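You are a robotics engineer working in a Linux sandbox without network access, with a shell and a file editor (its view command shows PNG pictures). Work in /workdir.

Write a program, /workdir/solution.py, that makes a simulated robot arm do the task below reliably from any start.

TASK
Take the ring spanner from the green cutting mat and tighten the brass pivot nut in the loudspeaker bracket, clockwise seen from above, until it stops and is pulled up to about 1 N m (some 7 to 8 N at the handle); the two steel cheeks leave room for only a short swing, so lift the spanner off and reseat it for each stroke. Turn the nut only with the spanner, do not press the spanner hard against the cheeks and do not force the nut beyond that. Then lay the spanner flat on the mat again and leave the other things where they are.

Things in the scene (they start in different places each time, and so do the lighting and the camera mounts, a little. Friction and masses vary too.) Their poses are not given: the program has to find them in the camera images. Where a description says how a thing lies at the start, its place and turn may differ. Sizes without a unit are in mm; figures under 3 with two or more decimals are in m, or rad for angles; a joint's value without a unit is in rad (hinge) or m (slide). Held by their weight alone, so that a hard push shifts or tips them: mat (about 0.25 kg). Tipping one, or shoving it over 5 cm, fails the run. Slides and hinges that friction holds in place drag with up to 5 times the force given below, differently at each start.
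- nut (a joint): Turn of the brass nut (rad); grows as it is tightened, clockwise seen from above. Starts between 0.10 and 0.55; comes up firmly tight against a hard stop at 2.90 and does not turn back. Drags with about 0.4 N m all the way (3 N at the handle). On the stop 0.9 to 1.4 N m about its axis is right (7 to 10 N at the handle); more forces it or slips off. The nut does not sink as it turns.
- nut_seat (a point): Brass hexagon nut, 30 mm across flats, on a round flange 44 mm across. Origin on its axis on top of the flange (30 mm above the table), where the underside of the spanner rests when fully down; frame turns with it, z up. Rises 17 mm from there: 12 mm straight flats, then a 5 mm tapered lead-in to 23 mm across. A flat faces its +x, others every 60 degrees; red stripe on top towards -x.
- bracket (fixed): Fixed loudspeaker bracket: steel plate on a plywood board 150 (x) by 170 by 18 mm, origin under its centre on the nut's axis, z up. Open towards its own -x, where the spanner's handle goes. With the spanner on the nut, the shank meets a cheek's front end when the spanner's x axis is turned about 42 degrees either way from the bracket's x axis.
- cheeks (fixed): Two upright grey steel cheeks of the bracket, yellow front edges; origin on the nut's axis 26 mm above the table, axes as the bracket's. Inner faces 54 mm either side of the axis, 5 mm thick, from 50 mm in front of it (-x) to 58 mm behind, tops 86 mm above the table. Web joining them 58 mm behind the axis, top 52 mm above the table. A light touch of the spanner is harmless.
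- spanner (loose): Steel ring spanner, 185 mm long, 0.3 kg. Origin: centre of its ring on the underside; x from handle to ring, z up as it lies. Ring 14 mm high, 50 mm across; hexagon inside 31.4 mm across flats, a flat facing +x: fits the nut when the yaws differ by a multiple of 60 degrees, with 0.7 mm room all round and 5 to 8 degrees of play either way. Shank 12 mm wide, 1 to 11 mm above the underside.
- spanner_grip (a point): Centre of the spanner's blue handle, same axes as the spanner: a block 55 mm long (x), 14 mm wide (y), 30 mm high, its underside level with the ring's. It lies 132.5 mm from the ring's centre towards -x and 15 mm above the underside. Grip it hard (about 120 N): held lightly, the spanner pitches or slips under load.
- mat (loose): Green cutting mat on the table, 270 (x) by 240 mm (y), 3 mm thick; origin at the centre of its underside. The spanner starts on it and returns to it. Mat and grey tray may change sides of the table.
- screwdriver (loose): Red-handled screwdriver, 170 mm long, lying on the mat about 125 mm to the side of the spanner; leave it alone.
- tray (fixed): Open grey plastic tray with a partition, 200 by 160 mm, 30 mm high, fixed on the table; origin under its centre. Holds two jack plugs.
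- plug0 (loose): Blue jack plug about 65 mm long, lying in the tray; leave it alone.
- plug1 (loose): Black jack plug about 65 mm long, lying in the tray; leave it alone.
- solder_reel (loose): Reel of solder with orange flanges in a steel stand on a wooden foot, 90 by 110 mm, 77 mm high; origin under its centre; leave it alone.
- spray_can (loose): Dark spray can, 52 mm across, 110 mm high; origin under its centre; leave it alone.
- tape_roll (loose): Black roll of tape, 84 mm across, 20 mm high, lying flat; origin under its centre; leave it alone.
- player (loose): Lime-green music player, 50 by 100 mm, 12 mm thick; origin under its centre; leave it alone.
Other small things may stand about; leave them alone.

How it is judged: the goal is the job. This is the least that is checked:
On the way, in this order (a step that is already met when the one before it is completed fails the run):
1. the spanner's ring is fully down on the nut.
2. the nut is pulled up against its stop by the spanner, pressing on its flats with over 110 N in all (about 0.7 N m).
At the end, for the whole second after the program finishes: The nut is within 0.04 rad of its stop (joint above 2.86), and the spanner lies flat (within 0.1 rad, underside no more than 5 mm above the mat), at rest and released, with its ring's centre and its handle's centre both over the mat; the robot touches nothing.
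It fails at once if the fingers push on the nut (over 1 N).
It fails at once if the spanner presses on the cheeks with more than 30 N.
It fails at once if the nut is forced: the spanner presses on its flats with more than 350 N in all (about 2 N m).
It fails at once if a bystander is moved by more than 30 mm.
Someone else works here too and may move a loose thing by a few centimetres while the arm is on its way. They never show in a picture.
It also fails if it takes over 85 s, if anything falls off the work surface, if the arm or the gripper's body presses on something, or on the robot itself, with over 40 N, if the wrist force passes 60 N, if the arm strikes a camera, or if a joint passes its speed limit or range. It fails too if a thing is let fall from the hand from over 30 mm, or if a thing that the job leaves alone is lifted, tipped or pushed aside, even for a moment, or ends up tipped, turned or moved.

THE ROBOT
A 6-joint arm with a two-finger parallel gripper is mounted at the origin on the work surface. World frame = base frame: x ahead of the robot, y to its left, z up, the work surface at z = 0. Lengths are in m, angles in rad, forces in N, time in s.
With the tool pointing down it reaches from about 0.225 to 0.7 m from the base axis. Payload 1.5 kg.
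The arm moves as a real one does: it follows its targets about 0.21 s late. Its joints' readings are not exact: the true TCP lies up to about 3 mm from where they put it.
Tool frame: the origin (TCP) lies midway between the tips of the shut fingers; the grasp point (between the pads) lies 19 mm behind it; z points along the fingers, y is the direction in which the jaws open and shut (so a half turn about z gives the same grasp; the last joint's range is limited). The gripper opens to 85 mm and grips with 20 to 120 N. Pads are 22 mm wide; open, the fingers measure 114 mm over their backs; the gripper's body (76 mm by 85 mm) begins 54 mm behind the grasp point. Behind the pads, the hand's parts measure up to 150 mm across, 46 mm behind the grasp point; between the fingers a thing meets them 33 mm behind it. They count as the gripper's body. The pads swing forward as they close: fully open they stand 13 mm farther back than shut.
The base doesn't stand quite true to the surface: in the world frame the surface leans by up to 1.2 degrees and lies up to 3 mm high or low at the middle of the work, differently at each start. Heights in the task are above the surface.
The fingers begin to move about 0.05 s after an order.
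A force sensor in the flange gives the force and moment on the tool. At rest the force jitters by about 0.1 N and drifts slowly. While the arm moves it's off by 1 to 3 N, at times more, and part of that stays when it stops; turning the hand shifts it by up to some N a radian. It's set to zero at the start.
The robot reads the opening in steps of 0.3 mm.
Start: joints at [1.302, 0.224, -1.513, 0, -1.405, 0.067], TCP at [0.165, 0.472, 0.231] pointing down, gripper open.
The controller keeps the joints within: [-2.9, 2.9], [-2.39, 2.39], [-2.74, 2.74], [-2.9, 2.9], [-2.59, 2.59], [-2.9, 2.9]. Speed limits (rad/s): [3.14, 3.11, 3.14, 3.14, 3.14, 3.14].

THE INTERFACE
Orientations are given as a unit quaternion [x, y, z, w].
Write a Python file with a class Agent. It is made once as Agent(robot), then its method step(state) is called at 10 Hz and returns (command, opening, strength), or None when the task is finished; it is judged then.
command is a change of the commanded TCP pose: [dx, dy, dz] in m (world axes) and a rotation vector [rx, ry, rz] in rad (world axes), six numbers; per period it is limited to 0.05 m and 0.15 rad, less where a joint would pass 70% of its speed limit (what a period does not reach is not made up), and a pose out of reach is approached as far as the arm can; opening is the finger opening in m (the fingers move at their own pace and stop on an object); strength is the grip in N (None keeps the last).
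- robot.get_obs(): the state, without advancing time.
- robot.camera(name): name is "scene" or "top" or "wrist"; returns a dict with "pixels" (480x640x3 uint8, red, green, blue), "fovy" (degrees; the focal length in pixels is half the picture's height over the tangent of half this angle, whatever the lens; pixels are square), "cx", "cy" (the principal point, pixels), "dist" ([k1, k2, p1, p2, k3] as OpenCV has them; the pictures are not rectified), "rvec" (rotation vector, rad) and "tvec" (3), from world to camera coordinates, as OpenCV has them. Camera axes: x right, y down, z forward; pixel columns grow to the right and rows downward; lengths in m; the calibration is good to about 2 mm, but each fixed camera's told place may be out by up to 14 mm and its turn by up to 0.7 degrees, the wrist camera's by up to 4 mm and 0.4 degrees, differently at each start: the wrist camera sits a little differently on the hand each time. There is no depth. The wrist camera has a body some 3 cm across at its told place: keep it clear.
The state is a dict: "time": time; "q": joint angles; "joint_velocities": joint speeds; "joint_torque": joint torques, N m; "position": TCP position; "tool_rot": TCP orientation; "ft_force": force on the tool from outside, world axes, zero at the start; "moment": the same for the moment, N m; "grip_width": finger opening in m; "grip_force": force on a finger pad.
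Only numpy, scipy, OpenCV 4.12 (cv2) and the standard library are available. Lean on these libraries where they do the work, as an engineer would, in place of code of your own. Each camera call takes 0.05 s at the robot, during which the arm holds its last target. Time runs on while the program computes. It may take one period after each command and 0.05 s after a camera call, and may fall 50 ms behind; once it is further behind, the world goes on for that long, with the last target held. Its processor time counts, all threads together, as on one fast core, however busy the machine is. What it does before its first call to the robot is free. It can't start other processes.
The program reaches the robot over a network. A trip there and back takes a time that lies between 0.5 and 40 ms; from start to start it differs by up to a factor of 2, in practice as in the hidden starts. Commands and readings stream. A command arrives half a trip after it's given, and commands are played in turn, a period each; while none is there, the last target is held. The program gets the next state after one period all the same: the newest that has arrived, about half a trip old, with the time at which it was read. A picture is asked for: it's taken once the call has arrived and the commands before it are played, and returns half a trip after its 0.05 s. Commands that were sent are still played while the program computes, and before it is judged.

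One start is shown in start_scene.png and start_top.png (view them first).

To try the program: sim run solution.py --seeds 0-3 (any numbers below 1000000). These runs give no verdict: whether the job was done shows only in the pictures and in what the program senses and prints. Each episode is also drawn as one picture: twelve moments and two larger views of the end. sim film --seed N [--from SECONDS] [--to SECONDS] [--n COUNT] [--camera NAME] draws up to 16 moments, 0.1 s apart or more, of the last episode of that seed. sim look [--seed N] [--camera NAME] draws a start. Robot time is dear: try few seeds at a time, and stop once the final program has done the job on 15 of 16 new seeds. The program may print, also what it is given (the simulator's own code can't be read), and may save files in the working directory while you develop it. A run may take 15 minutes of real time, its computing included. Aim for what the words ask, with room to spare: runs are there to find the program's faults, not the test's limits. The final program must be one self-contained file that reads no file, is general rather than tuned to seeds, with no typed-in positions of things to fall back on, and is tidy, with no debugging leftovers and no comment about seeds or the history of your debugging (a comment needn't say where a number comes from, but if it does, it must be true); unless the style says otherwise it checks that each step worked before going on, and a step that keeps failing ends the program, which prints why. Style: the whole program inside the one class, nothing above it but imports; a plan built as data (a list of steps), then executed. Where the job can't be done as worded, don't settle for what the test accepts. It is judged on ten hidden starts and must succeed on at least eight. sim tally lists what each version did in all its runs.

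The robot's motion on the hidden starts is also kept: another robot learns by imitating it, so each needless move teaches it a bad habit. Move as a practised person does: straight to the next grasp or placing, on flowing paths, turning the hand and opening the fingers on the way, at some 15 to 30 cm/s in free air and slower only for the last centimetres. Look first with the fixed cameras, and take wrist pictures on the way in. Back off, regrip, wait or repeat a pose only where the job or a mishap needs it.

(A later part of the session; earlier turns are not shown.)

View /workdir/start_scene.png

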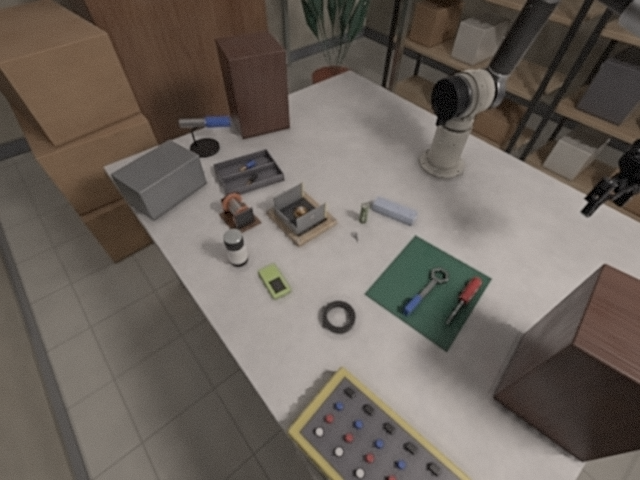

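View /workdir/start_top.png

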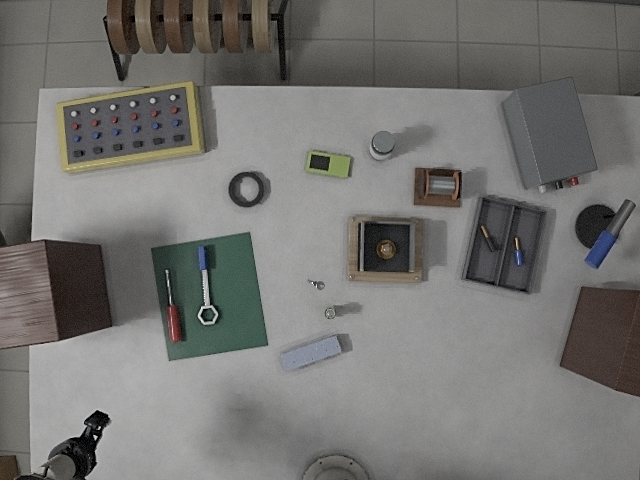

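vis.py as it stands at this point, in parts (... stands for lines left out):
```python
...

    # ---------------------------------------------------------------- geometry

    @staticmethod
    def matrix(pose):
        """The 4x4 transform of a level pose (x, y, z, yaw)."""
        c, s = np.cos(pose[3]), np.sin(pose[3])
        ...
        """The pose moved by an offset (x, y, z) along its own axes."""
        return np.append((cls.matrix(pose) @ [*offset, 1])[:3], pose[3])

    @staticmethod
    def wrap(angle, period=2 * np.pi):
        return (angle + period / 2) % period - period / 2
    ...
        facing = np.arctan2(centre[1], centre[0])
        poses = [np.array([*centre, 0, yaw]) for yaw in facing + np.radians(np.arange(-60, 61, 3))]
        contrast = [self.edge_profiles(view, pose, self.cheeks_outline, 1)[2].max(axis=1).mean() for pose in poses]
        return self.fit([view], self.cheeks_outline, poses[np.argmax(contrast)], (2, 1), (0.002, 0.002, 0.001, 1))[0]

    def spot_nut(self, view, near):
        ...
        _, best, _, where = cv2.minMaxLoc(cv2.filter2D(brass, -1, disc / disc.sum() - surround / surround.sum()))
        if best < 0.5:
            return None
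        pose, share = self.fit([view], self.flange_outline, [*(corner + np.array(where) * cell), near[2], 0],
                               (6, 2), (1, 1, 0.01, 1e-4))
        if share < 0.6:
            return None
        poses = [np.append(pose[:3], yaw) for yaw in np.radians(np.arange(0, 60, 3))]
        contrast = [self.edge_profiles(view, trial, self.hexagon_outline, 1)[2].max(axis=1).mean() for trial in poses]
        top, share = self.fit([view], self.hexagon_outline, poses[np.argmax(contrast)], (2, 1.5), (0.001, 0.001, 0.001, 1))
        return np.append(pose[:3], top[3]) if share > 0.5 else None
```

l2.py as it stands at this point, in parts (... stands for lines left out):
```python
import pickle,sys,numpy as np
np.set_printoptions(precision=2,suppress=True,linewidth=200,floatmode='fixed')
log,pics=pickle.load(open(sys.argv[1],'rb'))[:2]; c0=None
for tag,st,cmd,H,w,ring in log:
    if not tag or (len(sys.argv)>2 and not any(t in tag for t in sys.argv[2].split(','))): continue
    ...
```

```bash
cd /workdir; python3 - <<'E'
s=open('vis.py').read()
i=s.index("    def fit("); j=s.index("    @staticmethod\n    def largest")
s=s[:i]+'''    def fit(self, view, outline, pose, reaches, free=(0, 1, 2, 3)):
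        """Pull an outline onto the picture's edges, searching `reaches` pixels in turn.

        Only the `free` parts of the pose change. Returns the pose, and the share of the
        visible outline that has an edge within a pixel.
        """
        pose = np.array(pose, float)
        units = np.diag([1e-3, 1e-3, 3e-3, 1e-2])[:, list(free)]
        for reach in reaches:
            pixels, normals, contrast = self.edge_profiles(view, pose, outline, reach)
            rows, peak = np.arange(len(outline)), 1 + contrast[:, 1:-1].argmax(axis=1)
            before, top, after = (contrast[rows, peak + k] for k in (-1, 0, 1))
            fine = np.clip((before - after) / np.minimum(2 * (before - 2 * top + after), -1e-6), -0.5, 0.5)
            edges = pixels + normals * (peak + fine - (contrast.shape[1] - 1) / 2)[:, None] / 2
            found = top > 4
            if found.sum() < 12:
                return pose, 0.0

            def misses(change):
                drawn = self.project(view, pose + units @ change, outline[found, :3])
                return np.append(np.sum((drawn - edges[found]) * normals[found], axis=1), 0.05 * change)

            result = least_squares(misses, np.zeros(len(free)), loss="soft_l1" if reach > 3 else "cauchy",
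                                   f_scale=0.6, max_nfev=10, xtol=1e-3)
            pose = pose + units @ result.x
        return pose, np.sum(np.abs(result.fun[:found.sum()]) < 1) / contrast.any(axis=1).sum()

'''+s[j:]
s=s.replace("fit([view]","fit(view").replace("(2, 1), (0.002, 0.002, 0.001, 1))","(2, 1), (0, 1, 3))").replace("(6, 2), (1, 1, 0.01, 1e-4))","(6, 2), (0, 1, 2))").replace("(2, 1.5), (0.001, 0.001, 0.001, 1))","(2, 1.5), (0, 1, 3))")
open('vis.py','w').write(s)
s=open('ex2_tail.py').read()
s=s.replace("fit([v]","fit(v").replace("fit([w]","fit(w").replace("(1,1,1e-4,1)","(0,1,3)")
s=s.replace("        return [*d","        if self.tag:\n            import pickle; pickle.dump(self.log[-1],self.f); self.f.flush()\n        return [*d")
s=s.replace("import pickle; pickle.dump((self.log,self.pics),open('ex/f_%d.pkl'%(self.bracket[0]*1e3),'wb')); return None","return None")
s=s.replace("        q1=np.arctan2","        self.f=open('ex/f_%d.pkl'%(b[0]*1e3),'wb')\n        q1=np.arctan2")
s=s.replace("            yaw=self.goal()[3]+np.pi/3\n","            yaw=self.goal()[3]+np.pi/3\n            if yaw>b[3]+0.65: return\n")
s=s.replace("self.load()[1]<1.1:","self.load()[1]<(1.8 if k<2 else 1.1):")
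open('ex2_tail.py','w').write(s)
s=open('l2.py').read()
s=s.replace("log,pics=pickle.load(open(sys.argv[1],'rb'))[:2]; c0=None","f=open(sys.argv[1],'rb'); log=[]\nwhile f.peek(1): log.append(pickle.load(f))")
open('l2.py','w').write(s)
E
cat vis.py ex2_tail.py > ex2.py; sim run ex2.py --seeds 3; python3 l2.py ex/f_*.pkl
```

```text
seed 3: ran (57.8 s)
  peaks (forces smoothed over 0.04 s; joint_speed as a share of its limit): {'wrist_N': 23.78, 'joint_speed': 0.5}
  printed:
    pads [0.5 0.  1.  0.3] 1.0
    spanner [ 569.  -333.8   -5.   -39.8] 0.96
    grip [132.3  -0.4  -9.1] [132.3  -0.2  -9.1  -0.6] 0.6511627906976745
    lift [132.4   0.1  -9.1  -0.4] 0.5714285714285714
    nut [521.2  -4.3  25.8  31.4] 28.253285528972917 br [523.  -13.    0.    3.1]
    inhand [132.5   0.3  -9.1  -0.3] 0.5714285714285714
    inhand [132.7   1.2  -9.1   0.8] 0.5238095238095238
    inhand [133.    2.4  -9.1   0.5] 0.7380952380952381
seed 3 drawn, picture: /workdir/pics/film_21_3.png
1 run
  5.5 grip   cy -39.8 y -39.8 c 467.1 -249.0   3.0 z  4.0 e  0.1  0.3 p 0.02 f   1.3  -1.7  -0.6 m -0.02 -0.00 -0.01 T -0.01 w39.9
  5.6 grip   cy -39.8 y -39.8 c 467.1 -249.0   3.0 z  3.9 e  0.1  0.3 p 0.02 f   1.3  -1.6  -0.5 m -0.02 -0.01 -0.00 T -0.00 w36.4
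  5.7 grip   cy -39.8 y -39.8 c 467.1 -249.0   3.0 z  3.7 e  0.0  0.3 p 0.02 f   1.3  -1.7  -0.6 m -0.02 -0.01 -0.01 T -0.01 w21.9
  5.8 grip   cy -39.8 y -39.8 c 467.1 -249.0   3.0 z  4.0 e  0.2  0.4 p 0.04 f  -2.4  -2.6  22.5 m -0.11  0.67 -0.02 T -0.02 w11.8
  5.9 grip   cy -39.8 y -39.8 c 467.1 -249.0   3.0 z  4.0 e  0.2  0.4 p 0.04 f  -2.4  -2.2  21.9 m  0.00  0.66  0.01 T  0.01 w11.8
  6.0 grip   cy -39.8 y -39.8 c 467.1 -249.0   3.0 z  4.0 e  0.2  0.4 p 0.04 f  -2.4  -2.2  22.0 m  0.00  0.66  0.02 T  0.02 w11.8
  6.1 grip   cy -39.8 y -39.8 c 467.1 -249.0   6.7 z  4.0 e  0.2  0.4 p 0.04 f  -2.3  -2.3  22.1 m  0.01  0.66  0.03 T  0.03 w11.8
  6.3 grip   cy -39.8 y -39.8 c 467.1 -249.0  17.3 z  4.0 e  0.2  0.4 p 0.04 f  -2.1  -2.1  22.1 m  0.02  0.66  0.01 T  0.01 w11.8
  6.4 grip   cy -39.8 y -39.8 c 467.1 -249.0  33.9 z  4.0 e  0.2  0.4 p 0.04 f  -2.2  -2.3  22.0 m  0.01  0.66  0.02 T  0.02 w11.8
  6.5 grip   cy -39.8 y -39.8 c 467.1 -249.0  54.8 z  4.8 e -0.4  0.3 p-0.03 f   2.9  -1.1  -4.0 m  0.02  0.04 -0.01 T -0.01 w11.5
  6.6 grip   cy -39.8 y -39.8 c 467.1 -249.0  78.0 z 11.7 e -3.6 -0.6 p-0.62 f   0.9  -1.8  -5.2 m -0.01  0.17 -0.01 T -0.01 w11.5
  6.7 grip   cy -39.8 y -39.8 c 467.1 -249.0 101.2 z 27.5 e -3.9 -0.7 p-0.65 f   0.3  -1.3  -5.5 m -0.02  0.18 -0.01 T -0.01 w11.5
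  9.6 hover  cy  31.8 y  31.8 c 521.2 -4.3  49.8 z 59.8 e  0.5  0.5 p-0.01 f  -0.9  -0.7  -3.8 m -0.01  0.19 -0.02 T  0.08 w11.5
  9.7 hover  cy  31.8 y  31.8 c 521.2 -4.3  49.8 z 54.5 e  0.2  0.5 p-0.04 f  -0.6  -1.1  -3.7 m -0.02  0.20 -0.01 T  0.13 w11.5
  9.8 hover  cy  31.8 y  31.8 c 521.2 -4.3  49.8 z 51.9 e  0.1  0.3 p-0.03 f  -0.3  -0.8  -3.9 m -0.01  0.20 -0.02 T  0.08 w11.5
  9.9 hover  cy  31.8 y  31.8 c 521.2 -4.3  49.8 z 51.1 e  0.3  0.2 p 0.00 f  -0.3  -1.1  -3.7 m -0.03  0.19 -0.00 T  0.14 w11.5
 10.0 hover  cy  31.8 y  31.8 c 521.2 -4.3  49.8 z 50.9 e  0.4  0.1 p 0.02 f  -0.4  -0.9  -3.8 m -0.01  0.18 -0.01 T  0.11 w11.5
 10.1 hover  cy  31.8 y  31.8 c 521.2 -4.3  49.8 z 50.7 e  0.3  0.1 p 0.02 f  -0.2  -0.7  -3.5 m -0.01  0.18 -0.01 T  0.09 w11.5
 10.2 hover  cy  31.8 y  31.8 c 521.2 -4.3  49.8 z 50.6 e  0.3  0.1 p 0.02 f  -0.2  -0.8  -3.5 m -0.01  0.18 -0.01 T  0.09 w11.5
 10.3 seat   cy  31.8 y  31.8 c 521.2 -4.3  47.8 z 50.5 e  0.3  0.1 p 0.01 f  -0.0  -0.3  -0.0 m -0.01  0.00  0.00 T  0.04 w11.5
 10.4 seat   cy  31.8 y  31.8 c 521.2 -4.3  45.8 z 50.4 e  0.3  0.2 p 0.01 f  -0.2  -0.0  -0.1 m  0.01  0.00 -0.01 T -0.00 w11.5
 10.6 seat   cy  31.8 y  31.8 c 521.2 -4.3  43.8 z 50.0 e  0.3  0.1 p 0.02 f   0.1   0.2   0.0 m -0.00 -0.01 -0.00 T -0.03 w11.5
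 10.7 seat   cy  31.8 y  31.8 c 521.2 -4.3  41.8 z 48.6 e  0.3  0.1 p 0.02 f  -0.2   0.3  -0.9 m -0.00  0.01  0.00 T -0.03 w11.5
 10.8 seat   cy  31.8 y  31.8 c 521.2 -4.3  39.8 z 46.7 e  0.2  0.2 p 0.00 f   0.3  -0.5  -0.8 m -0.00  0.01 -0.01 T  0.05 w11.5
 10.8 seat   cy  31.8 y  31.8 c 521.2 -4.3  37.8 z 44.7 e  0.2  0.2 p-0.00 f   0.3   0.1  -0.1 m  0.00 -0.01  0.01 T -0.00 w11.5
 10.9 seat   cy  31.8 y  31.8 c 521.2 -4.3  35.8 z 42.7 e  0.2  0.2 p-0.00 f   0.1   0.4  -0.4 m  0.00 -0.00 -0.00 T -0.05 w11.5
 11.1 seat   cy  31.8 y  31.8 c 521.2 -4.3  33.8 z 40.8 e  0.2  0.2 p-0.00 f  -0.1  -0.1  -0.0 m -0.01  0.00 -0.01 T -0.00 w11.5
 11.2 seat   cy  31.8 y  31.8 c 521.2 -4.3  31.8 z 38.8 e  0.2  0.2 p 0.00 f   0.0  -0.7  -0.3 m -0.00  0.00  0.00 T  0.10 w11.5
 11.2 seat   cy  31.8 y  31.8 c 521.2 -4.3  29.8 z 36.8 e  0.2  0.2 p 0.00 f  -0.3   0.3  -0.5 m  0.01  0.00 -0.00 T -0.04 w11.5
 11.3 seat   cy  31.8 y  31.8 c 521.2 -4.3  29.1 z 34.8 e  0.2  0.2 p 0.00 f   0.1   0.3  -0.6 m -0.00  0.00 -0.00 T -0.04 w11.5
 11.4 seat   cy  31.8 y  31.8 c 521.2 -4.3  28.4 z 32.8 e  0.2  0.2 p 0.00 f  -0.2   0.6  -0.6 m  0.01  0.00 -0.00 T -0.09 w11.5
 11.6 seat   cy  31.8 y  31.8 c 521.2 -4.3  27.7 z 31.1 e  0.2  0.2 p-0.01 f  -0.2  -0.0  -0.5 m -0.00  0.01 -0.01 T -0.00 w11.5
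 11.7 seat   cy  31.8 y  31.8 c 521.2 -4.3  27.0 z 30.0 e  0.2  0.2 p-0.01 f  -0.0   0.1  -0.4 m -0.00  0.01  0.00 T -0.02 w11.5
 11.8 seat   cy  31.8 y  31.8 c 521.2 -4.3  26.3 z 29.2 e  0.2  0.2 p 0.00 f  -0.3   0.0  -0.8 m  0.01  0.01 -0.00 T -0.01 w11.5
 11.8 seat   cy  31.8 y  31.8 c 521.2 -4.3  25.6 z 28.5 e  0.3  0.2 p 0.01 f  -0.2  -0.0  -0.7 m -0.01  0.01 -0.00 T -0.00 w11.5
 11.9 seat   cy  31.8 y  31.8 c 521.2 -4.3  24.9 z 27.8 e  0.3  0.2 p 0.01 f   0.5   0.0  -0.8 m  0.00  0.00  0.00 T -0.00 w11.5
 12.1 seat   cy  31.8 y  31.8 c 521.2 -4.3  24.2 z 27.1 e  0.2  0.2 p 0.00 f  -0.2   0.0  -0.6 m -0.01  0.00  0.00 T  0.00 w11.5
 12.2 seat   cy  31.8 y  31.8 c 521.2 -4.3  23.5 z 26.4 e  0.2  0.2 p 0.00 f   0.0  -0.0  -0.5 m  0.00 -0.00 -0.01 T -0.00 w11.5
 12.2 seat   cy  31.8 y  31.8 c 521.2 -4.3  22.8 z 25.6 e  0.2  0.2 p 0.00 f   0.1  -0.2  -0.4 m  0.00  0.01 -0.00 T  0.03 w11.5
 12.3 seat   cy  31.8 y  31.8 c 521.2 -4.3  22.1 z 24.9 e  0.2  0.2 p 0.00 f   0.2  -0.1  -0.4 m  0.01  0.00 -0.00 T  0.01 w11.5
 12.4 seat   cy  31.8 y  31.8 c 521.2 -4.3  21.4 z 24.2 e  0.2  0.2 p 0.00 f  -0.1  -0.3  -0.2 m  0.01  0.01  0.01 T  0.05 w11.5
 12.6 seat   cy  31.8 y  31.8 c 521.2 -4.3  20.7 z 23.5 e  0.2  0.2 p 0.00 f  -0.2   0.2  -0.3 m  0.00  0.00  0.01 T -0.02 w11.5
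 12.7 seat   cy  31.8 y  31.8 c 521.2 -4.3  20.0 z 22.9 e  0.3  0.1 p 0.01 f  -0.1   0.0   0.2 m -0.00 -0.10  0.02 T  0.02 w11.5
 12.8 seat   cy  31.8 y  31.8 c 521.2 -4.3  19.3 z 22.3 e  0.4  0.1 p 0.02 f  -1.4  -0.0   1.9 m  0.01 -0.13  0.03 T  0.04 w11.5
 12.8 seat   cy  31.8 y  31.8 c 521.2 -4.3  18.6 z 21.7 e  0.3  0.1 p 0.02 f  -2.8   0.5   4.1 m -0.02 -0.09  0.03 T -0.04 w11.5
 12.9 seat   cy  31.8 y  31.8 c 521.2 -4.3  17.9 z 21.1 e  0.3  0.1 p 0.01 f  -4.0   0.5   6.3 m -0.04 -0.04  0.01 T -0.05 w11.5
 13.1 seat   cy  31.8 y  31.8 c 521.2 -4.3  17.2 z 20.4 e  0.2  0.1 p 0.00 f  -6.0   0.8   9.0 m -0.02  0.01  0.01 T -0.10 w11.5
 13.2 seat   cy  31.8 y  31.8 c 521.2 -4.3  16.5 z 19.8 e  0.2 -0.0 p-0.02 f  -7.0   1.1  11.4 m  0.08 -0.05  0.07 T -0.08 w11.5
 13.2 seat   cy  31.8 y  31.8 c 521.2 -4.3  15.8 z 19.3 e  0.1 -0.2 p-0.01 f  -7.5   1.9  13.5 m  0.26 -0.18  0.17 T -0.07 w11.5
 13.3 seat   cy  31.8 y  31.8 c 521.2 -4.3  15.1 z 18.8 e  0.1 -0.3 p-0.01 f  -8.8   2.2  15.7 m  0.31 -0.19  0.20 T -0.10 w11.5
 13.4 seat   cy  31.8 y  31.8 c 521.2 -4.3  14.4 z 18.3 e  0.0 -0.4 p-0.01 f -10.0   2.6  17.7 m  0.35 -0.19  0.23 T -0.11 w11.5
 13.6 seat   cy  31.8 y  31.8 c 521.2 -4.3  13.7 z 17.5 e -0.2 -0.3 p-0.04 f  -8.4   1.5   9.1 m  0.13  0.31  0.10 T -0.10 w11.5
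 13.7 seat   cy  31.8 y  31.8 c 521.2 -4.3  13.7 z 16.4 e -0.3 -0.3 p-0.05 f  -8.5   0.8  14.3 m  0.12  0.07  0.10 T -0.02 w11.5
 13.8 seat   cy  31.8 y  31.8 c 521.2 -4.3  13.7 z 15.8 e -0.4 -0.3 p-0.06 f -11.3   1.0  17.2 m  0.13  0.16  0.10 T -0.04 w11.5
 13.8 seat   cy  31.8 y  31.8 c 521.2 -4.3  13.7 z 15.4 e -0.4 -0.3 p-0.08 f -11.5   1.5  18.5 m  0.27  0.06  0.16 T -0.05 w11.5
 13.9 seat   cy  31.8 y  31.8 c 521.2 -4.3  13.7 z 15.3 e -0.4 -0.3 p-0.08 f -11.7   1.9  19.2 m  0.26  0.08  0.15 T -0.10 w11.5
 14.1 stroke cy  31.8 y  31.8 c 521.2 -4.3  14.7 z 15.2 e -0.4 -0.3 p-0.08 f -12.0   1.8  19.4 m  0.26  0.09  0.15 T -0.08 w11.5
 14.2 stroke cy  29.3 y  31.8 c 521.2 -4.3  14.7 z 15.2 e -0.4 -0.3 p-0.08 f -12.0   1.9  19.3 m  0.26  0.10  0.16 T -0.09 w11.5
 14.2 stroke cy  26.8 y  31.8 c 521.2 -4.3  14.7 z 15.2 e -0.4 -0.3 p-0.08 f -11.9   2.0  19.4 m  0.24  0.09  0.16 T -0.10 w11.5
 14.3 stroke cy  24.3 y  31.1 c 521.2 -4.3  14.7 z 14.7 e -0.6 -1.6 p-0.07 f  -3.6   3.2  15.1 m  0.69 -0.55  0.54 T  0.12 w11.5
 14.4 stroke cy  21.8 y  29.4 c 521.2 -4.3  14.7 z 12.8 e -1.4 -2.0 p-0.19 f  -1.6   5.1  14.0 m  0.86 -1.44  0.79 T  0.13 w11.5
 14.6 stroke cy  19.3 y  27.2 c 521.2 -4.3  14.7 z 12.7 e -1.4 -1.9 p-0.22 f  -2.9   5.0  14.3 m  0.95 -1.28  0.90 T  0.24 w11.5
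 14.7 stroke cy  16.8 y  24.9 c 521.2 -4.3  14.7 z 12.8 e -1.4 -1.8 p-0.24 f  -3.7   3.6  14.7 m  0.83 -1.08  0.96 T  0.48 w11.5
 14.8 stroke cy  14.3 y  22.5 c 521.2 -4.3  14.7 z 12.9 e -1.3 -2.0 p-0.24 f  -5.3   0.6  14.7 m  0.03 -0.62  1.11 T  1.03 w11.5
 14.8 stroke cy  11.8 y  20.0 c 521.2 -4.3  14.7 z 12.8 e -1.3 -2.1 p-0.25 f  -5.8  -0.3  15.6 m  0.15 -0.65  1.17 T  1.21 w11.5
 14.9 stroke cy   9.3 y  17.5 c 521.2 -4.3  14.7 z 12.8 e -1.3 -2.2 p-0.27 f  -5.6   0.9  14.8 m  0.20 -0.60  1.20 T  1.09 w11.5
 15.1 stroke cy   6.8 y  15.0 c 521.2 -4.3  14.7 z 12.7 e -1.2 -2.1 p-0.29 f  -7.1  -0.3  15.0 m  0.22 -0.54  1.20 T  1.25 w11.5
 15.2 stroke cy   4.3 y  12.5 c 521.2 -4.3  14.7 z 12.7 e -1.2 -2.1 p-0.31 f  -5.5   0.6  16.4 m  0.25 -0.50  1.21 T  1.14 w11.5
 15.2 stroke cy   1.8 y  10.0 c 521.2 -4.3  14.7 z 12.6 e -1.2 -2.1 p-0.33 f  -7.1   0.6  15.7 m  0.30 -0.42  1.24 T  1.16 w11.5
 15.3 stroke cy  -0.7 y   7.5 c 521.2 -4.3  14.7 z 12.5 e -1.2 -2.2 p-0.35 f  -7.0   0.6  15.5 m  0.32 -0.36  1.23 T  1.15 w11.5
 15.4 stroke cy  -3.2 y   5.0 c 521.2 -4.3  14.7 z 12.5 e -1.2 -2.1 p-0.36 f  -8.0   0.5  16.2 m  0.33 -0.30  1.28 T  1.22 w11.5
 15.6 stroke cy  -5.7 y   2.6 c 521.2 -4.3  14.7 z 12.4 e -1.2 -2.1 p-0.38 f  -7.8   0.5  15.9 m  0.38 -0.21  1.27 T  1.20 w11.5
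 15.7 stroke cy  -8.2 y   0.1 c 521.2 -4.3  14.7 z 12.4 e -1.1 -2.2 p-0.39 f  -8.0   1.1  17.6 m  0.41 -0.07  1.28 T  1.14 w11.5
 15.8 stroke cy -10.7 y  -2.4 c 521.2 -4.3  14.7 z 12.4 e -1.1 -2.2 p-0.39 f  -8.4   0.7  16.9 m  0.47 -0.08  1.29 T  1.20 w11.5
 15.8 stroke cy -13.2 y  -4.9 c 521.2 -4.3  14.7 z 12.5 e -1.1 -2.2 p-0.33 f  -6.9   0.8  15.3 m  0.52 -0.44  1.33 T  1.22 w11.5
 15.9 stroke cy -15.7 y  -7.4 c 521.2 -4.3  14.7 z 12.8 e -1.1 -2.2 p-0.21 f  -2.5   1.1  15.6 m  0.57 -0.99  1.36 T  1.20 w11.5
 16.1 stroke cy -18.2 y  -9.9 c 521.2 -4.3  14.7 z 13.5 e -1.0 -2.3 p-0.08 f  -2.7   1.1  12.0 m  0.60 -0.86  1.40 T  1.25 w11.5
 16.1 stroke cy -20.7 y -12.4 c 521.2 -4.3  14.7 z 13.9 e -1.0 -2.3 p-0.01 f  -4.2   1.4  12.0 m  0.62 -0.46  1.40 T  1.21 w11.5
 16.2 stroke cy -23.2 y -14.8 c 521.2 -4.3  14.7 z 13.7 e -0.9 -2.3 p 0.00 f  -6.9   1.5  14.4 m  0.66  0.03  1.42 T  1.23 w11.5
 16.4 stroke cy -25.7 y -17.3 c 521.2 -4.3  14.7 z 13.5 e -0.9 -2.2 p 0.02 f -10.2   0.8  14.7 m  0.66  0.55  1.43 T  1.32 w11.5
 16.4 stroke cy -28.2 y -19.8 c 521.2 -4.3  14.7 z 13.4 e -0.9 -2.2 p 0.01 f -10.9   1.6  15.4 m  0.68  0.59  1.45 T  1.25 w11.5
 16.6 stroke cy -30.7 y -22.3 c 521.2 -4.3  14.7 z 13.4 e -0.9 -2.2 p-0.01 f -11.3   1.4  14.8 m  0.73  0.77  1.47 T  1.28 w11.5
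 16.6 stroke cy -33.2 y -24.8 c 521.2 -4.3  14.7 z 13.3 e -0.9 -2.2 p-0.02 f -13.0   1.0  16.1 m  0.73  0.97  1.48 T  1.35 w11.5
 16.8 hold   cy -33.2 y -27.3 c 521.2 -4.3  14.7 z 13.3 e -0.9 -2.2 p-0.03 f -13.7   1.0  15.8 m  0.75  1.17  1.49 T  1.37 w11.5
 16.9 hold   cy -33.2 y -29.7 c 521.2 -4.3  14.7 z 13.3 e -0.9 -2.1 p-0.04 f -15.0   1.7  15.4 m  0.73  1.36  1.45 T  1.23 w11.5
 16.9 hold   cy -33.2 y -31.4 c 521.2 -4.3  14.7 z 13.2 e -1.0 -1.8 p-0.05 f -15.9   1.3  17.5 m  0.63  1.38  1.34 T  1.17 w11.5
 17.1 hold   cy -33.2 y -32.2 c 521.2 -4.3  14.7 z 13.2 e -1.0 -1.8 p-0.04 f -15.2   1.4  17.5 m  0.64  1.35  1.35 T  1.17 w11.5
 17.1 hold   cy -33.2 y -32.6 c 521.2 -4.3  14.7 z 13.3 e -1.0 -1.7 p-0.03 f -14.8   1.8  17.4 m  0.71  1.39  1.42 T  1.19 w11.5
 17.2 hold   cy -33.2 y -32.7 c 521.2 -4.3  14.7 z 13.3 e -1.0 -1.8 p-0.02 f -15.0   1.9  17.2 m  0.72  1.39  1.42 T  1.16 w11.5
 17.4 hold   cy -33.2 y -32.8 c 521.2 -4.3  14.7 z 13.3 e -1.0 -1.8 p-0.02 f -14.9   2.0  17.3 m  0.73  1.41  1.43 T  1.16 w11.5
 17.4 hold   cy -33.2 y -32.8 c 521.2 -4.3  14.7 z 13.3 e -1.0 -1.8 p-0.02 f -15.1   1.9  17.2 m  0.73  1.43  1.44 T  1.18 w11.5
 17.6 back   cy -32.7 y -32.8 c 521.2 -4.3  14.7 z 13.3 e -1.0 -1.8 p-0.02 f -15.1   1.8  17.1 m  0.72  1.41  1.43 T  1.19 w11.5
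 17.6 back   cy -32.2 y -32.8 c 521.2 -4.3  14.7 z 13.4 e -1.0 -1.8 p-0.02 f -15.0   2.1  17.2 m  0.72  1.41  1.43 T  1.16 w11.5
 17.8 back   cy -31.7 y -32.8 c 521.2 -4.3  14.7 z 13.3 e -1.0 -1.8 p-0.02 f -15.0   1.9  17.3 m  0.73  1.40  1.42 T  1.17 w11.5
 17.9 back   cy -31.2 y -32.4 c 521.2 -4.3  14.7 z 13.3 e -1.0 -1.1 p-0.02 f -15.2   0.6  17.7 m  0.39  1.29  1.10 T  1.02 w11.5
 17.9 back   cy -30.7 y -32.0 c 521.2 -4.3  14.7 z 13.3 e -1.0 -0.1 p-0.03 f -14.7  -1.7  18.2 m  0.00  1.14  0.74 T  0.96 w11.5
 18.1 back   cy -30.2 y -31.5 c 521.2 -4.3  14.7 z 13.3 e -1.0  0.9 p-0.04 f -15.4  -3.6  18.7 m -0.22  1.17  0.33 T  0.80 w11.5
 18.1 back   cy -29.7 y -31.0 c 521.2 -4.3  14.7 z 13.0 e -1.0  1.2 p-0.08 f -14.0  -2.1  20.2 m -0.02  0.91  0.19 T  0.47 w11.5
 18.2 back   cy -29.2 y -30.6 c 521.2 -4.3  14.7 z 12.8 e -1.0  1.2 p-0.11 f -13.7  -1.6  20.3 m  0.00  0.73  0.20 T  0.41 w11.5
 18.4 back   cy -28.7 y -30.1 c 521.2 -4.3  14.7 z 12.8 e -1.0  1.2 p-0.12 f -12.7  -0.3  19.6 m  0.14  0.55  0.22 T  0.26 w11.5
 18.4 back   cy -28.2 y -29.6 c 521.2 -4.3  14.7 z 12.9 e -0.9  1.2 p-0.13 f -12.1  -0.1  18.4 m  0.23  0.43  0.22 T  0.23 w11.5
 18.6 back   cy -27.7 y -29.1 c 521.2 -4.3  14.7 z 12.9 e -0.9  1.2 p-0.14 f -11.3   0.8  17.8 m  0.30  0.32  0.24 T  0.13 w11.5
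 18.6 back   cy -27.2 y -28.6 c 521.2 -4.3  14.7 z 13.0 e -0.9  1.1 p-0.15 f -11.1   1.5  17.5 m  0.38  0.20  0.25 T  0.05 w11.5
 18.8 back   cy -27.2 y -28.1 c 521.2 -4.3  14.7 z 13.0 e -0.9  1.1 p-0.16 f -10.6   1.5  17.1 m  0.44  0.08  0.27 T  0.07 w11.5
 18.9 back   cy -27.2 y -27.6 c 521.2 -4.3  14.7 z 13.1 e -0.9  1.1 p-0.17 f  -9.6   2.0  17.0 m  0.49 -0.04  0.29 T  0.03 w11.5
 18.9 back   cy -27.2 y -27.2 c 521.2 -4.3  14.7 z 13.1 e -0.9  1.0 p-0.18 f  -8.9   2.2  16.7 m  0.55 -0.11  0.33 T  0.04 w11.5
 19.1 lift   cy -27.2 y -27.0 c 521.2 -4.3  15.6 z 13.1 e -0.8  1.0 p-0.18 f  -8.8   2.0  16.5 m  0.54 -0.15  0.32 T  0.06 w11.5
 19.1 lift   cy -27.2 y -27.0 c 521.2 -4.3  18.2 z 13.1 e -0.8  1.0 p-0.17 f  -9.4   1.6  16.7 m  0.49 -0.06  0.29 T  0.07 w11.5
 19.2 lift   cy -27.2 y -27.0 c 521.2 -4.3  22.1 z 13.3 e -0.8  1.1 p-0.16 f -10.1   1.1  16.6 m  0.42  0.16  0.26 T  0.11 w11.5
 19.4 lift   cy -27.2 y -27.0 c 521.2 -4.3  26.7 z 13.9 e -0.7  1.2 p-0.12 f -12.6   0.3  14.4 m  0.28  0.86  0.20 T  0.16 w11.5
 19.4 lift   cy -27.2 y -27.0 c 521.2 -4.3  31.3 z 15.6 e -0.6  1.2 p-0.06 f  -6.5   1.0   7.5 m  0.40  0.47  0.26 T  0.13 w11.5
< truncated lines 125-376 >
...  0.66  0.58  0.47 T  0.18 w11.5
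 44.9 stroke cy  -7.0 y  -6.0 c 521.2 -4.3  14.6 z 13.3 e -3.2 -0.4 p-0.38 f -10.3   1.4   8.2 m  0.65  0.66  0.46 T  0.28 w11.5
 45.0 stroke cy  -7.3 y  -6.3 c 521.2 -4.3  14.6 z 13.4 e -3.2 -0.4 p-0.37 f  -9.7   1.7   8.3 m  0.66  0.60  0.46 T  0.24 w11.5
 45.1 stroke cy  -7.6 y  -6.6 c 521.2 -4.3  14.6 z 13.4 e -3.2 -0.4 p-0.35 f  -9.3   1.6   8.1 m  0.66  0.53  0.47 T  0.27 w11.5
 45.2 stroke cy  -7.9 y  -6.9 c 521.2 -4.3  14.6 z 13.5 e -3.2 -0.5 p-0.33 f  -8.4   1.6   7.7 m  0.67  0.47  0.47 T  0.26 w11.5
 45.3 stroke cy  -8.2 y  -7.2 c 521.2 -4.3  14.6 z 13.5 e -3.2 -0.5 p-0.32 f  -8.0   2.0   7.3 m  0.66  0.41  0.48 T  0.22 w11.5
 45.4 stroke cy  -8.5 y  -7.5 c 521.2 -4.3  14.6 z 13.5 e -3.2 -0.5 p-0.30 f  -7.3   2.2   7.8 m  0.69  0.32  0.48 T  0.19 w11.5
 45.5 stroke cy  -8.8 y  -7.8 c 521.2 -4.3  14.6 z 13.6 e -3.2 -0.5 p-0.28 f  -7.1   2.2   7.8 m  0.70  0.26  0.49 T  0.20 w11.5
 45.6 stroke cy  -9.1 y  -8.1 c 521.2 -4.3  14.6 z 13.6 e -3.2 -0.5 p-0.26 f  -6.9   1.9   7.2 m  0.70  0.19  0.50 T  0.25 w11.5
 45.7 stroke cy  -9.4 y  -8.4 c 521.2 -4.3  14.6 z 13.7 e -3.2 -0.6 p-0.24 f  -6.0   2.0   7.3 m  0.71  0.12  0.51 T  0.24 w11.5
 45.8 stroke cy  -9.7 y  -8.7 c 521.2 -4.3  14.6 z 13.7 e -3.2 -0.6 p-0.23 f  -5.5   2.2   7.1 m  0.71  0.05  0.52 T  0.22 w11.5
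 45.9 stroke cy -10.0 y  -9.0 c 521.2 -4.3  14.6 z 13.8 e -3.3 -0.6 p-0.21 f  -5.0   2.2   7.9 m  0.71 -0.03  0.51 T  0.22 w11.5
 46.0 stroke cy -10.3 y  -9.3 c 521.2 -4.3  14.6 z 13.8 e -3.3 -0.6 p-0.19 f  -4.2   2.2   6.9 m  0.72 -0.10  0.51 T  0.22 w11.5
 46.1 stroke cy -10.6 y  -9.6 c 521.2 -4.3  14.6 z 13.9 e -3.3 -0.6 p-0.17 f  -5.6   2.0   6.6 m  0.71  0.04  0.51 T  0.25 w11.5
 46.2 stroke cy -10.9 y  -9.9 c 521.2 -4.3  14.6 z 14.1 e -3.1 -0.6 p-0.15 f  -5.8   2.0   6.1 m  0.70  0.16  0.50 T  0.23 w11.5
 46.3 stroke cy -11.2 y -10.2 c 521.2 -4.3  14.6 z 14.3 e -3.1 -0.6 p-0.13 f  -5.6   1.9   6.1 m  0.69  0.21  0.49 T  0.25 w11.5
 46.4 stroke cy -11.5 y -10.5 c 521.2 -4.3  14.6 z 14.4 e -3.1 -0.6 p-0.11 f  -5.6   2.5   5.8 m  0.69  0.28  0.49 T  0.16 w11.5
 46.5 stroke cy -11.8 y -10.8 c 521.2 -4.3  14.6 z 14.6 e -3.0 -0.7 p-0.09 f  -5.3   2.0   5.4 m  0.69  0.34  0.48 T  0.21 w11.5
 46.6 stroke cy -12.1 y -11.1 c 521.2 -4.3  14.6 z 14.7 e -3.0 -0.7 p-0.08 f  -5.9   1.5   5.1 m  0.67  0.40  0.49 T  0.30 w11.5
 46.7 stroke cy -12.4 y -11.4 c 521.2 -4.3  14.6 z 14.9 e -2.9 -0.7 p-0.06 f  -5.7   1.5   5.0 m  0.65  0.46  0.48 T  0.28 w11.5
 46.8 stroke cy -12.7 y -11.7 c 521.2 -4.3  14.6 z 15.0 e -2.9 -0.7 p-0.04 f  -6.0   1.9   4.9 m  0.65  0.51  0.47 T  0.22 w11.5
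 46.9 stroke cy -13.0 y -12.0 c 521.2 -4.3  14.6 z 15.0 e -2.9 -0.7 p-0.04 f  -5.6   1.5   5.2 m  0.65  0.47  0.48 T  0.28 w11.5
 47.0 stroke cy -13.3 y -12.3 c 521.2 -4.3  14.6 z 14.9 e -2.8 -0.7 p-0.04 f  -6.1   1.9   5.3 m  0.65  0.47  0.47 T  0.22 w11.5
 47.1 stroke cy -13.6 y -12.6 c 521.2 -4.3  14.6 z 14.9 e -2.8 -0.7 p-0.04 f  -5.8   2.0   5.5 m  0.67  0.49  0.48 T  0.22 w11.5
 47.2 stroke cy -13.9 y -12.9 c 521.2 -4.3  14.6 z 14.9 e -2.8 -0.7 p-0.03 f  -5.7   1.7   5.1 m  0.66  0.49  0.46 T  0.24 w11.5
 47.3 stroke cy -14.2 y -13.2 c 521.2 -4.3  14.6 z 14.9 e -2.8 -0.7 p-0.03 f  -6.4   1.4   5.0 m  0.65  0.51  0.47 T  0.28 w11.5
 47.4 stroke cy -14.5 y -13.5 c 521.2 -4.3  14.6 z 15.0 e -2.7 -0.7 p-0.02 f  -6.9   1.6   5.1 m  0.64  0.52  0.46 T  0.26 w11.5
 47.5 stroke cy -14.8 y -13.8 c 521.2 -4.3  14.6 z 15.0 e -2.7 -0.7 p-0.02 f  -6.5   1.7   5.2 m  0.65  0.52  0.47 T  0.25 w11.5
 47.6 stroke cy -15.1 y -14.1 c 521.2 -4.3  14.6 z 15.0 e -2.6 -0.7 p-0.01 f  -6.7   1.7   5.1 m  0.64  0.54  0.47 T  0.24 w11.5
 47.7 stroke cy -15.4 y -14.4 c 521.2 -4.3  14.6 z 15.0 e -2.6 -0.7 p-0.01 f  -6.5   1.3   5.4 m  0.63  0.55  0.46 T  0.29 w11.5
 47.8 stroke cy -15.7 y -14.7 c 521.2 -4.3  14.6 z 15.0 e -2.6 -0.7 p-0.00 f  -6.6   1.4   5.4 m  0.64  0.56  0.45 T  0.27 w11.5
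 47.9 stroke cy -16.0 y -15.0 c 521.2 -4.3  14.6 z 15.0 e -2.5 -0.7 p 0.01 f  -6.5   2.1   5.1 m  0.65  0.55  0.46 T  0.18 w11.5
 48.0 stroke cy -16.3 y -15.3 c 521.2 -4.3  14.6 z 15.0 e -2.5 -0.7 p 0.01 f  -6.6   2.2   4.8 m  0.65  0.58  0.47 T  0.18 w11.5
 48.1 stroke cy -16.6 y -15.6 c 521.2 -4.3  14.6 z 15.0 e -2.5 -0.7 p 0.02 f  -6.9   1.9   5.1 m  0.64  0.58  0.47 T  0.21 w11.5
 48.2 stroke cy -16.9 y -15.9 c 521.2 -4.3  14.6 z 15.1 e -2.4 -0.7 p 0.02 f  -6.9   1.9   5.0 m  0.63  0.60  0.45 T  0.20 w11.5
 48.3 stroke cy -17.2 y -16.2 c 521.2 -4.3  14.6 z 15.1 e -2.4 -0.7 p 0.03 f  -6.6   1.8   5.4 m  0.63  0.59  0.45 T  0.21 w11.5
 48.4 stroke cy -17.5 y -16.5 c 521.2 -4.3  14.6 z 15.1 e -2.3 -0.7 p 0.04 f  -6.9   2.6   5.8 m  0.63  0.61  0.46 T  0.11 w11.5
 48.5 stroke cy -17.8 y -16.8 c 521.2 -4.3  14.6 z 15.1 e -2.3 -0.7 p 0.04 f  -6.7   2.7   5.6 m  0.64  0.62  0.45 T  0.09 w11.5
 48.6 stroke cy -18.1 y -17.1 c 521.2 -4.3  14.6 z 15.1 e -2.3 -0.7 p 0.05 f  -7.6   2.4   5.5 m  0.63  0.64  0.45 T  0.13 w11.5
 48.7 stroke cy -18.4 y -17.4 c 521.2 -4.3  14.6 z 15.1 e -2.2 -0.7 p 0.05 f  -7.7   1.8   5.6 m  0.62  0.66  0.45 T  0.22 w11.5
 48.8 stroke cy -18.7 y -17.7 c 521.2 -4.3  14.6 z 15.1 e -2.2 -0.6 p 0.06 f  -7.4   1.9   5.5 m  0.61  0.65  0.43 T  0.19 w11.5
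 48.9 stroke cy -19.0 y -18.0 c 521.2 -4.3  14.6 z 15.1 e -2.1 -0.6 p 0.07 f  -7.7   2.1   5.6 m  0.61  0.68  0.43 T  0.15 w11.5
 49.0 stroke cy -19.3 y -18.3 c 521.2 -4.3  14.6 z 15.2 e -2.1 -0.6 p 0.07 f  -6.9   1.6   5.8 m  0.60  0.68  0.43 T  0.23 w11.5
 49.1 stroke cy -19.6 y -18.6 c 521.2 -4.3  14.6 z 15.2 e -2.1 -0.6 p 0.08 f  -7.4   1.7   5.3 m  0.60  0.70  0.42 T  0.20 w11.5
 49.2 stroke cy -19.9 y -18.9 c 521.2 -4.3  14.6 z 15.2 e -2.0 -0.6 p 0.09 f  -7.1   1.3   5.5 m  0.60  0.69  0.42 T  0.25 w11.5
 49.3 stroke cy -20.2 y -19.2 c 521.2 -4.3  14.6 z 15.2 e -2.0 -0.5 p 0.09 f  -7.1   1.0   5.9 m  0.57  0.63  0.39 T  0.26 w11.5
 49.4 stroke cy -20.5 y -19.4 c 521.2 -4.3  14.6 z 15.1 e -2.0 -0.4 p 0.08 f  -3.0   3.4   0.1 m  0.87  0.74  0.62 T  0.17 w11.5
 49.5 stroke cy -20.8 y -19.7 c 521.2 -4.3  14.6 z 14.8 e -2.1 -0.4 p 0.07 f  -3.2   3.5   0.1 m  0.84  0.74  0.60 T  0.14 w11.5
 49.6 stroke cy -21.1 y -20.0 c 521.2 -4.3  14.6 z 14.8 e -2.1 -0.4 p 0.07 f  -2.8   3.1  -0.6 m  0.81  0.72  0.60 T  0.19 w11.5
 49.7 stroke cy -21.4 y -20.3 c 521.2 -4.3  14.6 z 14.8 e -2.0 -0.4 p 0.08 f  -3.5   2.9  -0.3 m  0.80  0.75  0.59 T  0.21 w11.5
 49.8 stroke cy -21.7 y -20.6 c 521.2 -4.3  14.6 z 14.8 e -2.0 -0.4 p 0.08 f  -3.4   2.5  -0.5 m  0.78  0.76  0.58 T  0.25 w11.5
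 49.9 stroke cy -22.0 y -20.9 c 521.2 -4.3  14.6 z 14.9 e -2.0 -0.4 p 0.09 f  -3.4   2.3  -0.3 m  0.78  0.78  0.57 T  0.26 w11.5
 50.0 stroke cy -22.3 y -21.2 c 521.2 -4.3  14.6 z 14.9 e -1.9 -0.4 p 0.10 f  -3.5   2.6  -1.2 m  0.77  0.78  0.56 T  0.21 w11.5
 50.1 stroke cy -22.6 y -21.5 c 521.2 -4.3  14.6 z 14.9 e -1.9 -0.4 p 0.10 f  -3.6   2.4  -0.5 m  0.75  0.80  0.55 T  0.23 w11.5
 50.2 stroke cy -22.9 y -21.9 c 521.2 -4.3  14.6 z 14.9 e -1.8 -0.4 p 0.11 f  -3.7   2.9  -0.9 m  0.75  0.82  0.54 T  0.16 w11.5
 50.3 stroke cy -23.2 y -22.2 c 521.2 -4.3  14.6 z 14.9 e -1.8 -0.4 p 0.12 f  -4.0   2.4  -0.9 m  0.73  0.83  0.54 T  0.22 w11.5
 50.4 stroke cy -23.5 y -22.5 c 521.2 -4.3  14.6 z 14.9 e -1.7 -0.4 p 0.13 f  -3.8   2.8  -0.9 m  0.74  0.84  0.54 T  0.17 w11.5
 50.5 stroke cy -23.8 y -22.8 c 521.2 -4.3  14.6 z 14.9 e -1.7 -0.4 p 0.13 f  -4.0   2.3  -0.4 m  0.73  0.86  0.55 T  0.24 w11.5
 50.6 stroke cy -24.1 y -23.1 c 521.2 -4.3  14.6 z 14.9 e -1.6 -0.4 p 0.14 f  -3.9   2.7  -0.5 m  0.72  0.88  0.55 T  0.19 w11.5
 50.7 stroke cy -24.4 y -23.4 c 521.2 -4.3  14.6 z 14.9 e -1.6 -0.3 p 0.14 f  -4.1   3.0  -0.6 m  0.71  0.92  0.53 T  0.13 w11.5
 50.8 stroke cy -24.7 y -23.7 c 521.2 -4.3  14.6 z 14.9 e -1.6 -0.3 p 0.15 f  -4.6   2.6  -0.4 m  0.69  0.95  0.54 T  0.19 w11.5
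 50.9 stroke cy -25.0 y -24.0 c 521.2 -4.3  14.6 z 14.9 e -1.6 -0.3 p 0.15 f  -5.3   2.3  -0.9 m  0.67  1.01  0.54 T  0.24 w11.5
 51.0 stroke cy -25.3 y -24.2 c 521.2 -4.3  14.6 z 14.9 e -1.6 -0.3 p 0.15 f  -5.1   2.0  -0.6 m  0.66  1.06  0.55 T  0.28 w11.5
 51.1 stroke cy -25.6 y -24.5 c 521.2 -4.3  14.6 z 14.8 e -1.6 -0.3 p 0.16 f  -5.5   2.3   0.2 m  0.66  1.10  0.55 T  0.25 w11.5
 51.2 stroke cy -25.9 y -24.9 c 521.2 -4.3  14.6 z 14.8 e -1.7 -0.3 p 0.14 f  -4.4   2.4  -0.1 m  0.67  0.92  0.55 T  0.23 w11.5
 51.3 stroke cy -26.2 y -25.2 c 521.2 -4.3  14.6 z 14.8 e -1.7 -0.3 p 0.13 f  -4.7   2.4  -0.9 m  0.67  1.01  0.57 T  0.26 w11.5
 51.4 stroke cy -26.5 y -25.5 c 521.2 -4.3  14.6 z 14.8 e -1.7 -0.3 p 0.13 f  -5.1   2.5  -1.0 m  0.69  1.06  0.59 T  0.25 w11.5
 51.5 stroke cy -26.8 y -25.7 c 521.2 -4.3  14.6 z 14.8 e -1.7 -0.2 p 0.12 f  -5.7   2.5  -0.8 m  0.70  1.09  0.61 T  0.27 w11.5
 51.6 stroke cy -27.1 y -26.0 c 521.2 -4.3  14.6 z 14.8 e -1.8 -0.2 p 0.12 f  -5.6   3.1  -0.8 m  0.73  1.11  0.62 T  0.21 w11.5
 51.7 stroke cy -27.4 y -26.3 c 521.2 -4.3  14.6 z 14.8 e -1.8 -0.2 p 0.11 f  -5.7   1.9  -0.9 m  0.71  1.12  0.61 T  0.36 w11.5
 51.8 stroke cy -27.7 y -26.6 c 521.2 -4.3  14.6 z 14.8 e -1.8 -0.2 p 0.11 f  -5.8   2.8  -0.6 m  0.71  1.17  0.62 T  0.26 w11.5
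 51.9 stroke cy -28.0 y -26.9 c 521.2 -4.3  14.6 z 14.7 e -1.8 -0.2 p 0.11 f  -5.8   2.2  -0.2 m  0.73  1.20  0.63 T  0.34 w11.5
 52.0 stroke cy -28.3 y -27.2 c 521.2 -4.3  14.6 z 14.7 e -1.9 -0.3 p 0.10 f  -6.4   2.6  -0.3 m  0.73  1.21  0.65 T  0.30 w11.5
 52.1 stroke cy -28.6 y -27.5 c 521.2 -4.3  14.6 z 14.7 e -1.9 -0.2 p 0.10 f  -6.1   2.7  -0.6 m  0.74  1.23  0.65 T  0.30 w11.5
 52.2 stroke cy -28.9 y -27.8 c 521.2 -4.3  14.6 z 14.7 e -1.9 -0.2 p 0.10 f  -6.7   3.0  -0.2 m  0.75  1.28  0.67 T  0.27 w11.5
 52.3 stroke cy -29.2 y -28.1 c 521.2 -4.3  14.6 z 14.7 e -1.9 -0.2 p 0.09 f  -6.5   3.2  -0.7 m  0.77  1.31  0.67 T  0.24 w11.5
 52.4 stroke cy -29.5 y -28.4 c 521.2 -4.3  14.6 z 14.7 e -2.0 -0.2 p 0.08 f  -6.6   2.5  -0.3 m  0.73  1.23  0.65 T  0.31 w11.5
 52.5 stroke cy -29.8 y -28.7 c 521.2 -4.3  14.6 z 14.6 e -2.0 -0.2 p 0.08 f  -6.9   2.3  -0.1 m  0.72  1.32  0.64 T  0.34 w11.5
 52.6 stroke cy -30.1 y -29.0 c 521.2 -4.3  14.6 z 14.6 e -2.0 -0.1 p 0.08 f  -7.9   2.9   0.2 m  0.71  1.39  0.65 T  0.26 w11.5
 52.7 stroke cy -30.4 y -29.3 c 521.2 -4.3  14.6 z 14.6 e -2.1 -0.2 p 0.07 f  -7.1   2.4   0.0 m  0.76  1.34  0.67 T  0.36 w11.5
 52.8 stroke cy -30.7 y -29.6 c 521.2 -4.3  14.6 z 14.6 e -2.1 -0.1 p 0.06 f  -6.6   2.3  -0.3 m  0.76  1.36  0.68 T  0.38 w11.5
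 52.9 stroke cy -31.0 y -29.9 c 521.2 -4.3  14.6 z 14.6 e -2.1 -0.1 p 0.06 f  -7.2   2.4  -0.2 m  0.77  1.40  0.69 T  0.36 w11.5
 53.0 stroke cy -31.3 y -30.2 c 521.2 -4.3  14.6 z 14.6 e -2.2 -0.1 p 0.05 f  -6.9   2.7  -0.1 m  0.78  1.41  0.71 T  0.35 w11.5
 53.1 stroke cy -31.6 y -30.5 c 521.2 -4.3  14.6 z 14.6 e -2.2 -0.2 p 0.05 f  -7.7   3.0  -0.5 m  0.80  1.47  0.70 T  0.31 w11.5
 53.2 stroke cy -31.9 y -30.8 c 521.2 -4.3  14.6 z 14.5 e -2.2 -0.2 p 0.05 f  -8.0   2.8  -0.6 m  0.80  1.49  0.71 T  0.35 w11.5
 53.3 hold   cy -31.9 y -31.1 c 521.2 -4.3  14.6 z 14.5 e -2.2 -0.1 p 0.04 f  -7.9   3.4  -0.4 m  0.81  1.51  0.73 T  0.29 w11.5
 53.4 hold   cy -31.9 y -31.4 c 521.2 -4.3  14.6 z 14.5 e -2.2 -0.1 p 0.04 f  -8.1   3.5  -0.2 m  0.81  1.53  0.73 T  0.26 w11.5
 53.5 hold   cy -31.9 y -31.6 c 521.2 -4.3  14.6 z 14.5 e -2.3 -0.1 p 0.03 f  -8.1   2.9  -0.6 m  0.77  1.54  0.71 T  0.32 w11.5
 53.6 hold   cy -31.9 y -31.7 c 521.2 -4.3  14.6 z 14.5 e -2.3 -0.1 p 0.03 f  -7.9   3.2  -0.8 m  0.79  1.55  0.72 T  0.29 w11.5
 53.7 hold   cy -31.9 y -31.7 c 521.2 -4.3  14.6 z 14.5 e -2.3 -0.1 p 0.03 f  -8.3   2.8  -0.6 m  0.79  1.55  0.73 T  0.36 w11.5
 53.8 hold   cy -31.9 y -31.8 c 521.2 -4.3  14.6 z 14.5 e -2.3 -0.1 p 0.03 f  -8.0   2.7  -0.3 m  0.79  1.56  0.73 T  0.37 w11.5
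 53.9 hold   cy -31.9 y -31.8 c 521.2 -4.3  14.6 z 14.5 e -2.3 -0.1 p 0.03 f  -8.0   2.7  -0.6 m  0.80  1.57  0.73 T  0.37 w11.5
 54.0 hold   cy -31.9 y -31.8 c 521.2 -4.3  14.6 z 14.5 e -2.3 -0.1 p 0.03 f  -8.1   2.9  -0.5 m  0.80  1.57  0.73 T  0.35 w11.5
 54.1 back   cy -31.4 y -31.8 c 521.2 -4.3  14.6 z 14.5 e -2.3 -0.1 p 0.03 f  -8.2   3.0  -0.5 m  0.79  1.57  0.74 T  0.35 w11.5
 54.2 back   cy -30.9 y -31.8 c 521.2 -4.3  14.6 z 14.5 e -2.3 -0.1 p 0.03 f  -8.2   2.8  -0.6 m  0.80  1.56  0.73 T  0.35 w11.5
 54.3 back   cy -30.4 y -31.8 c 521.2 -4.3  14.6 z 14.5 e -2.3 -0.1 p 0.03 f  -7.9   2.7  -0.3 m  0.74  1.54  0.67 T  0.30 w11.5
 54.4 back   cy -29.9 y -31.4 c 521.2 -4.3  14.6 z 14.5 e -2.3  0.6 p 0.03 f  -7.3   0.9  -0.2 m  0.35  1.41  0.37 T  0.24 w11.5
 54.5 back   cy -29.4 y -31.0 c 521.2 -4.3  14.6 z 14.5 e -2.3  1.6 p 0.03 f  -6.6  -1.8   0.1 m -0.11  1.28  0.01 T  0.26 w11.5
 54.6 back   cy -28.9 y -30.5 c 521.2 -4.3  14.6 z 14.4 e -2.3  2.3 p-0.00 f  -6.6  -3.7   0.7 m -0.41  1.24 -0.25 T  0.24 w11.5
 54.7 back   cy -28.4 y -30.0 c 521.2 -4.3  14.6 z 14.0 e -2.2  2.4 p-0.06 f  -6.7  -3.3   1.2 m -0.42  1.13 -0.26 T  0.18 w11.5
 54.8 back   cy -27.9 y -29.5 c 521.2 -4.3  14.6 z 13.5 e -2.2  2.3 p-0.10 f  -5.0  -1.9   1.6 m -0.28  0.80 -0.18 T  0.06 w11.5
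 54.9 back   cy -27.4 y -29.0 c 521.2 -4.3  14.6 z 13.5 e -2.2  2.3 p-0.11 f  -4.3  -2.4  -0.0 m -0.25  0.75 -0.15 T  0.17 w11.5
 55.0 back   cy -26.9 y -28.5 c 521.2 -4.3  14.6 z 13.6 e -2.1  2.3 p-0.12 f  -4.6  -1.7  -0.0 m -0.18  0.93 -0.13 T  0.09 w11.5
 55.1 back   cy -26.4 y -28.0 c 521.2 -4.3  14.6 z 13.7 e -2.0  2.0 p-0.13 f  -5.1  -0.8  -1.0 m -0.06  1.00 -0.02 T  0.08 w11.5
 55.2 back   cy -25.9 y -27.5 c 521.2 -4.3  14.6 z 13.8 e -2.0  1.9 p-0.14 f  -3.9  -0.2  -1.5 m -0.02  0.91 -0.01 T  0.02 w11.5
 55.3 back   cy -25.9 y -27.0 c 521.2 -4.3  14.6 z 13.8 e -1.9  1.9 p-0.15 f  -4.4  -0.6  -0.6 m  0.01  1.05  0.03 T  0.11 w11.5
 55.4 back   cy -25.9 y -26.5 c 521.2 -4.3  14.6 z 13.9 e -1.8  1.6 p-0.15 f  -4.9  -0.1  -0.9 m  0.11  1.04  0.09 T  0.11 w11.5
 55.5 back   cy -25.9 y -26.1 c 521.2 -4.3  14.6 z 14.0 e -1.8  1.6 p-0.16 f  -5.1  -0.0  -1.4 m  0.14  1.03  0.11 T  0.12 w11.5
 55.6 lift   cy -25.9 y -26.0 c 521.2 -4.3  15.5 z 14.0 e -1.8  1.6 p-0.16 f  -5.0  -0.0  -1.2 m  0.13  1.00  0.11 T  0.12 w11.5
 55.7 lift   cy -25.9 y -25.9 c 521.2 -4.3  18.1 z 14.0 e -1.8  1.6 p-0.16 f  -4.9  -0.1  -1.0 m  0.12  1.00  0.10 T  0.12 w11.5
 55.8 lift   cy -25.9 y -25.9 c 521.2 -4.3  22.0 z 14.2 e -1.8  1.6 p-0.15 f  -5.7  -0.6  -1.3 m  0.07  1.18  0.07 T  0.15 w11.5
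 55.9 lift   cy -25.9 y -25.9 c 521.2 -4.3  26.6 z 14.9 e -1.7  1.6 p-0.10 f  -7.4  -0.5  -2.4 m -0.01  1.59  0.02 T  0.09 w11.5
 56.0 lift   cy -25.9 y -25.9 c 521.2 -4.3  31.2 z 16.8 e -1.8  1.5 p-0.09 f  -3.9  -0.5  -1.7 m  0.01  0.93  0.05 T  0.11 w11.5
 56.1 lift   cy -25.9 y -25.9 c 521.2 -4.3  35.1 z 20.0 e -1.8  1.1 p-0.04 f   1.0  -0.7  -1.6 m  0.02 -0.02 -0.01 T  0.09 w11.5
 56.2 lift   cy -25.9 y -26.0 c 521.2 -4.3  37.7 z 23.7 e -2.6 -0.4 p-0.19 f  -0.1  -0.8  -1.5 m -0.04  0.03 -0.02 T  0.09 w11.5
 56.3 lift   cy -25.9 y -25.9 c 521.2 -4.3  38.6 z 29.2 e -1.4 -0.0 p-0.09 f   0.9  -1.1  -1.4 m -0.01 -0.02 -0.00 T  0.15 w11.5
 56.4 lift   cy -25.9 y -25.9 c 521.2 -4.3  38.6 z 33.9 e -0.5  0.3 p-0.00 f   1.2  -1.1  -1.0 m  0.01 -0.02 -0.00 T  0.15 w11.5
```

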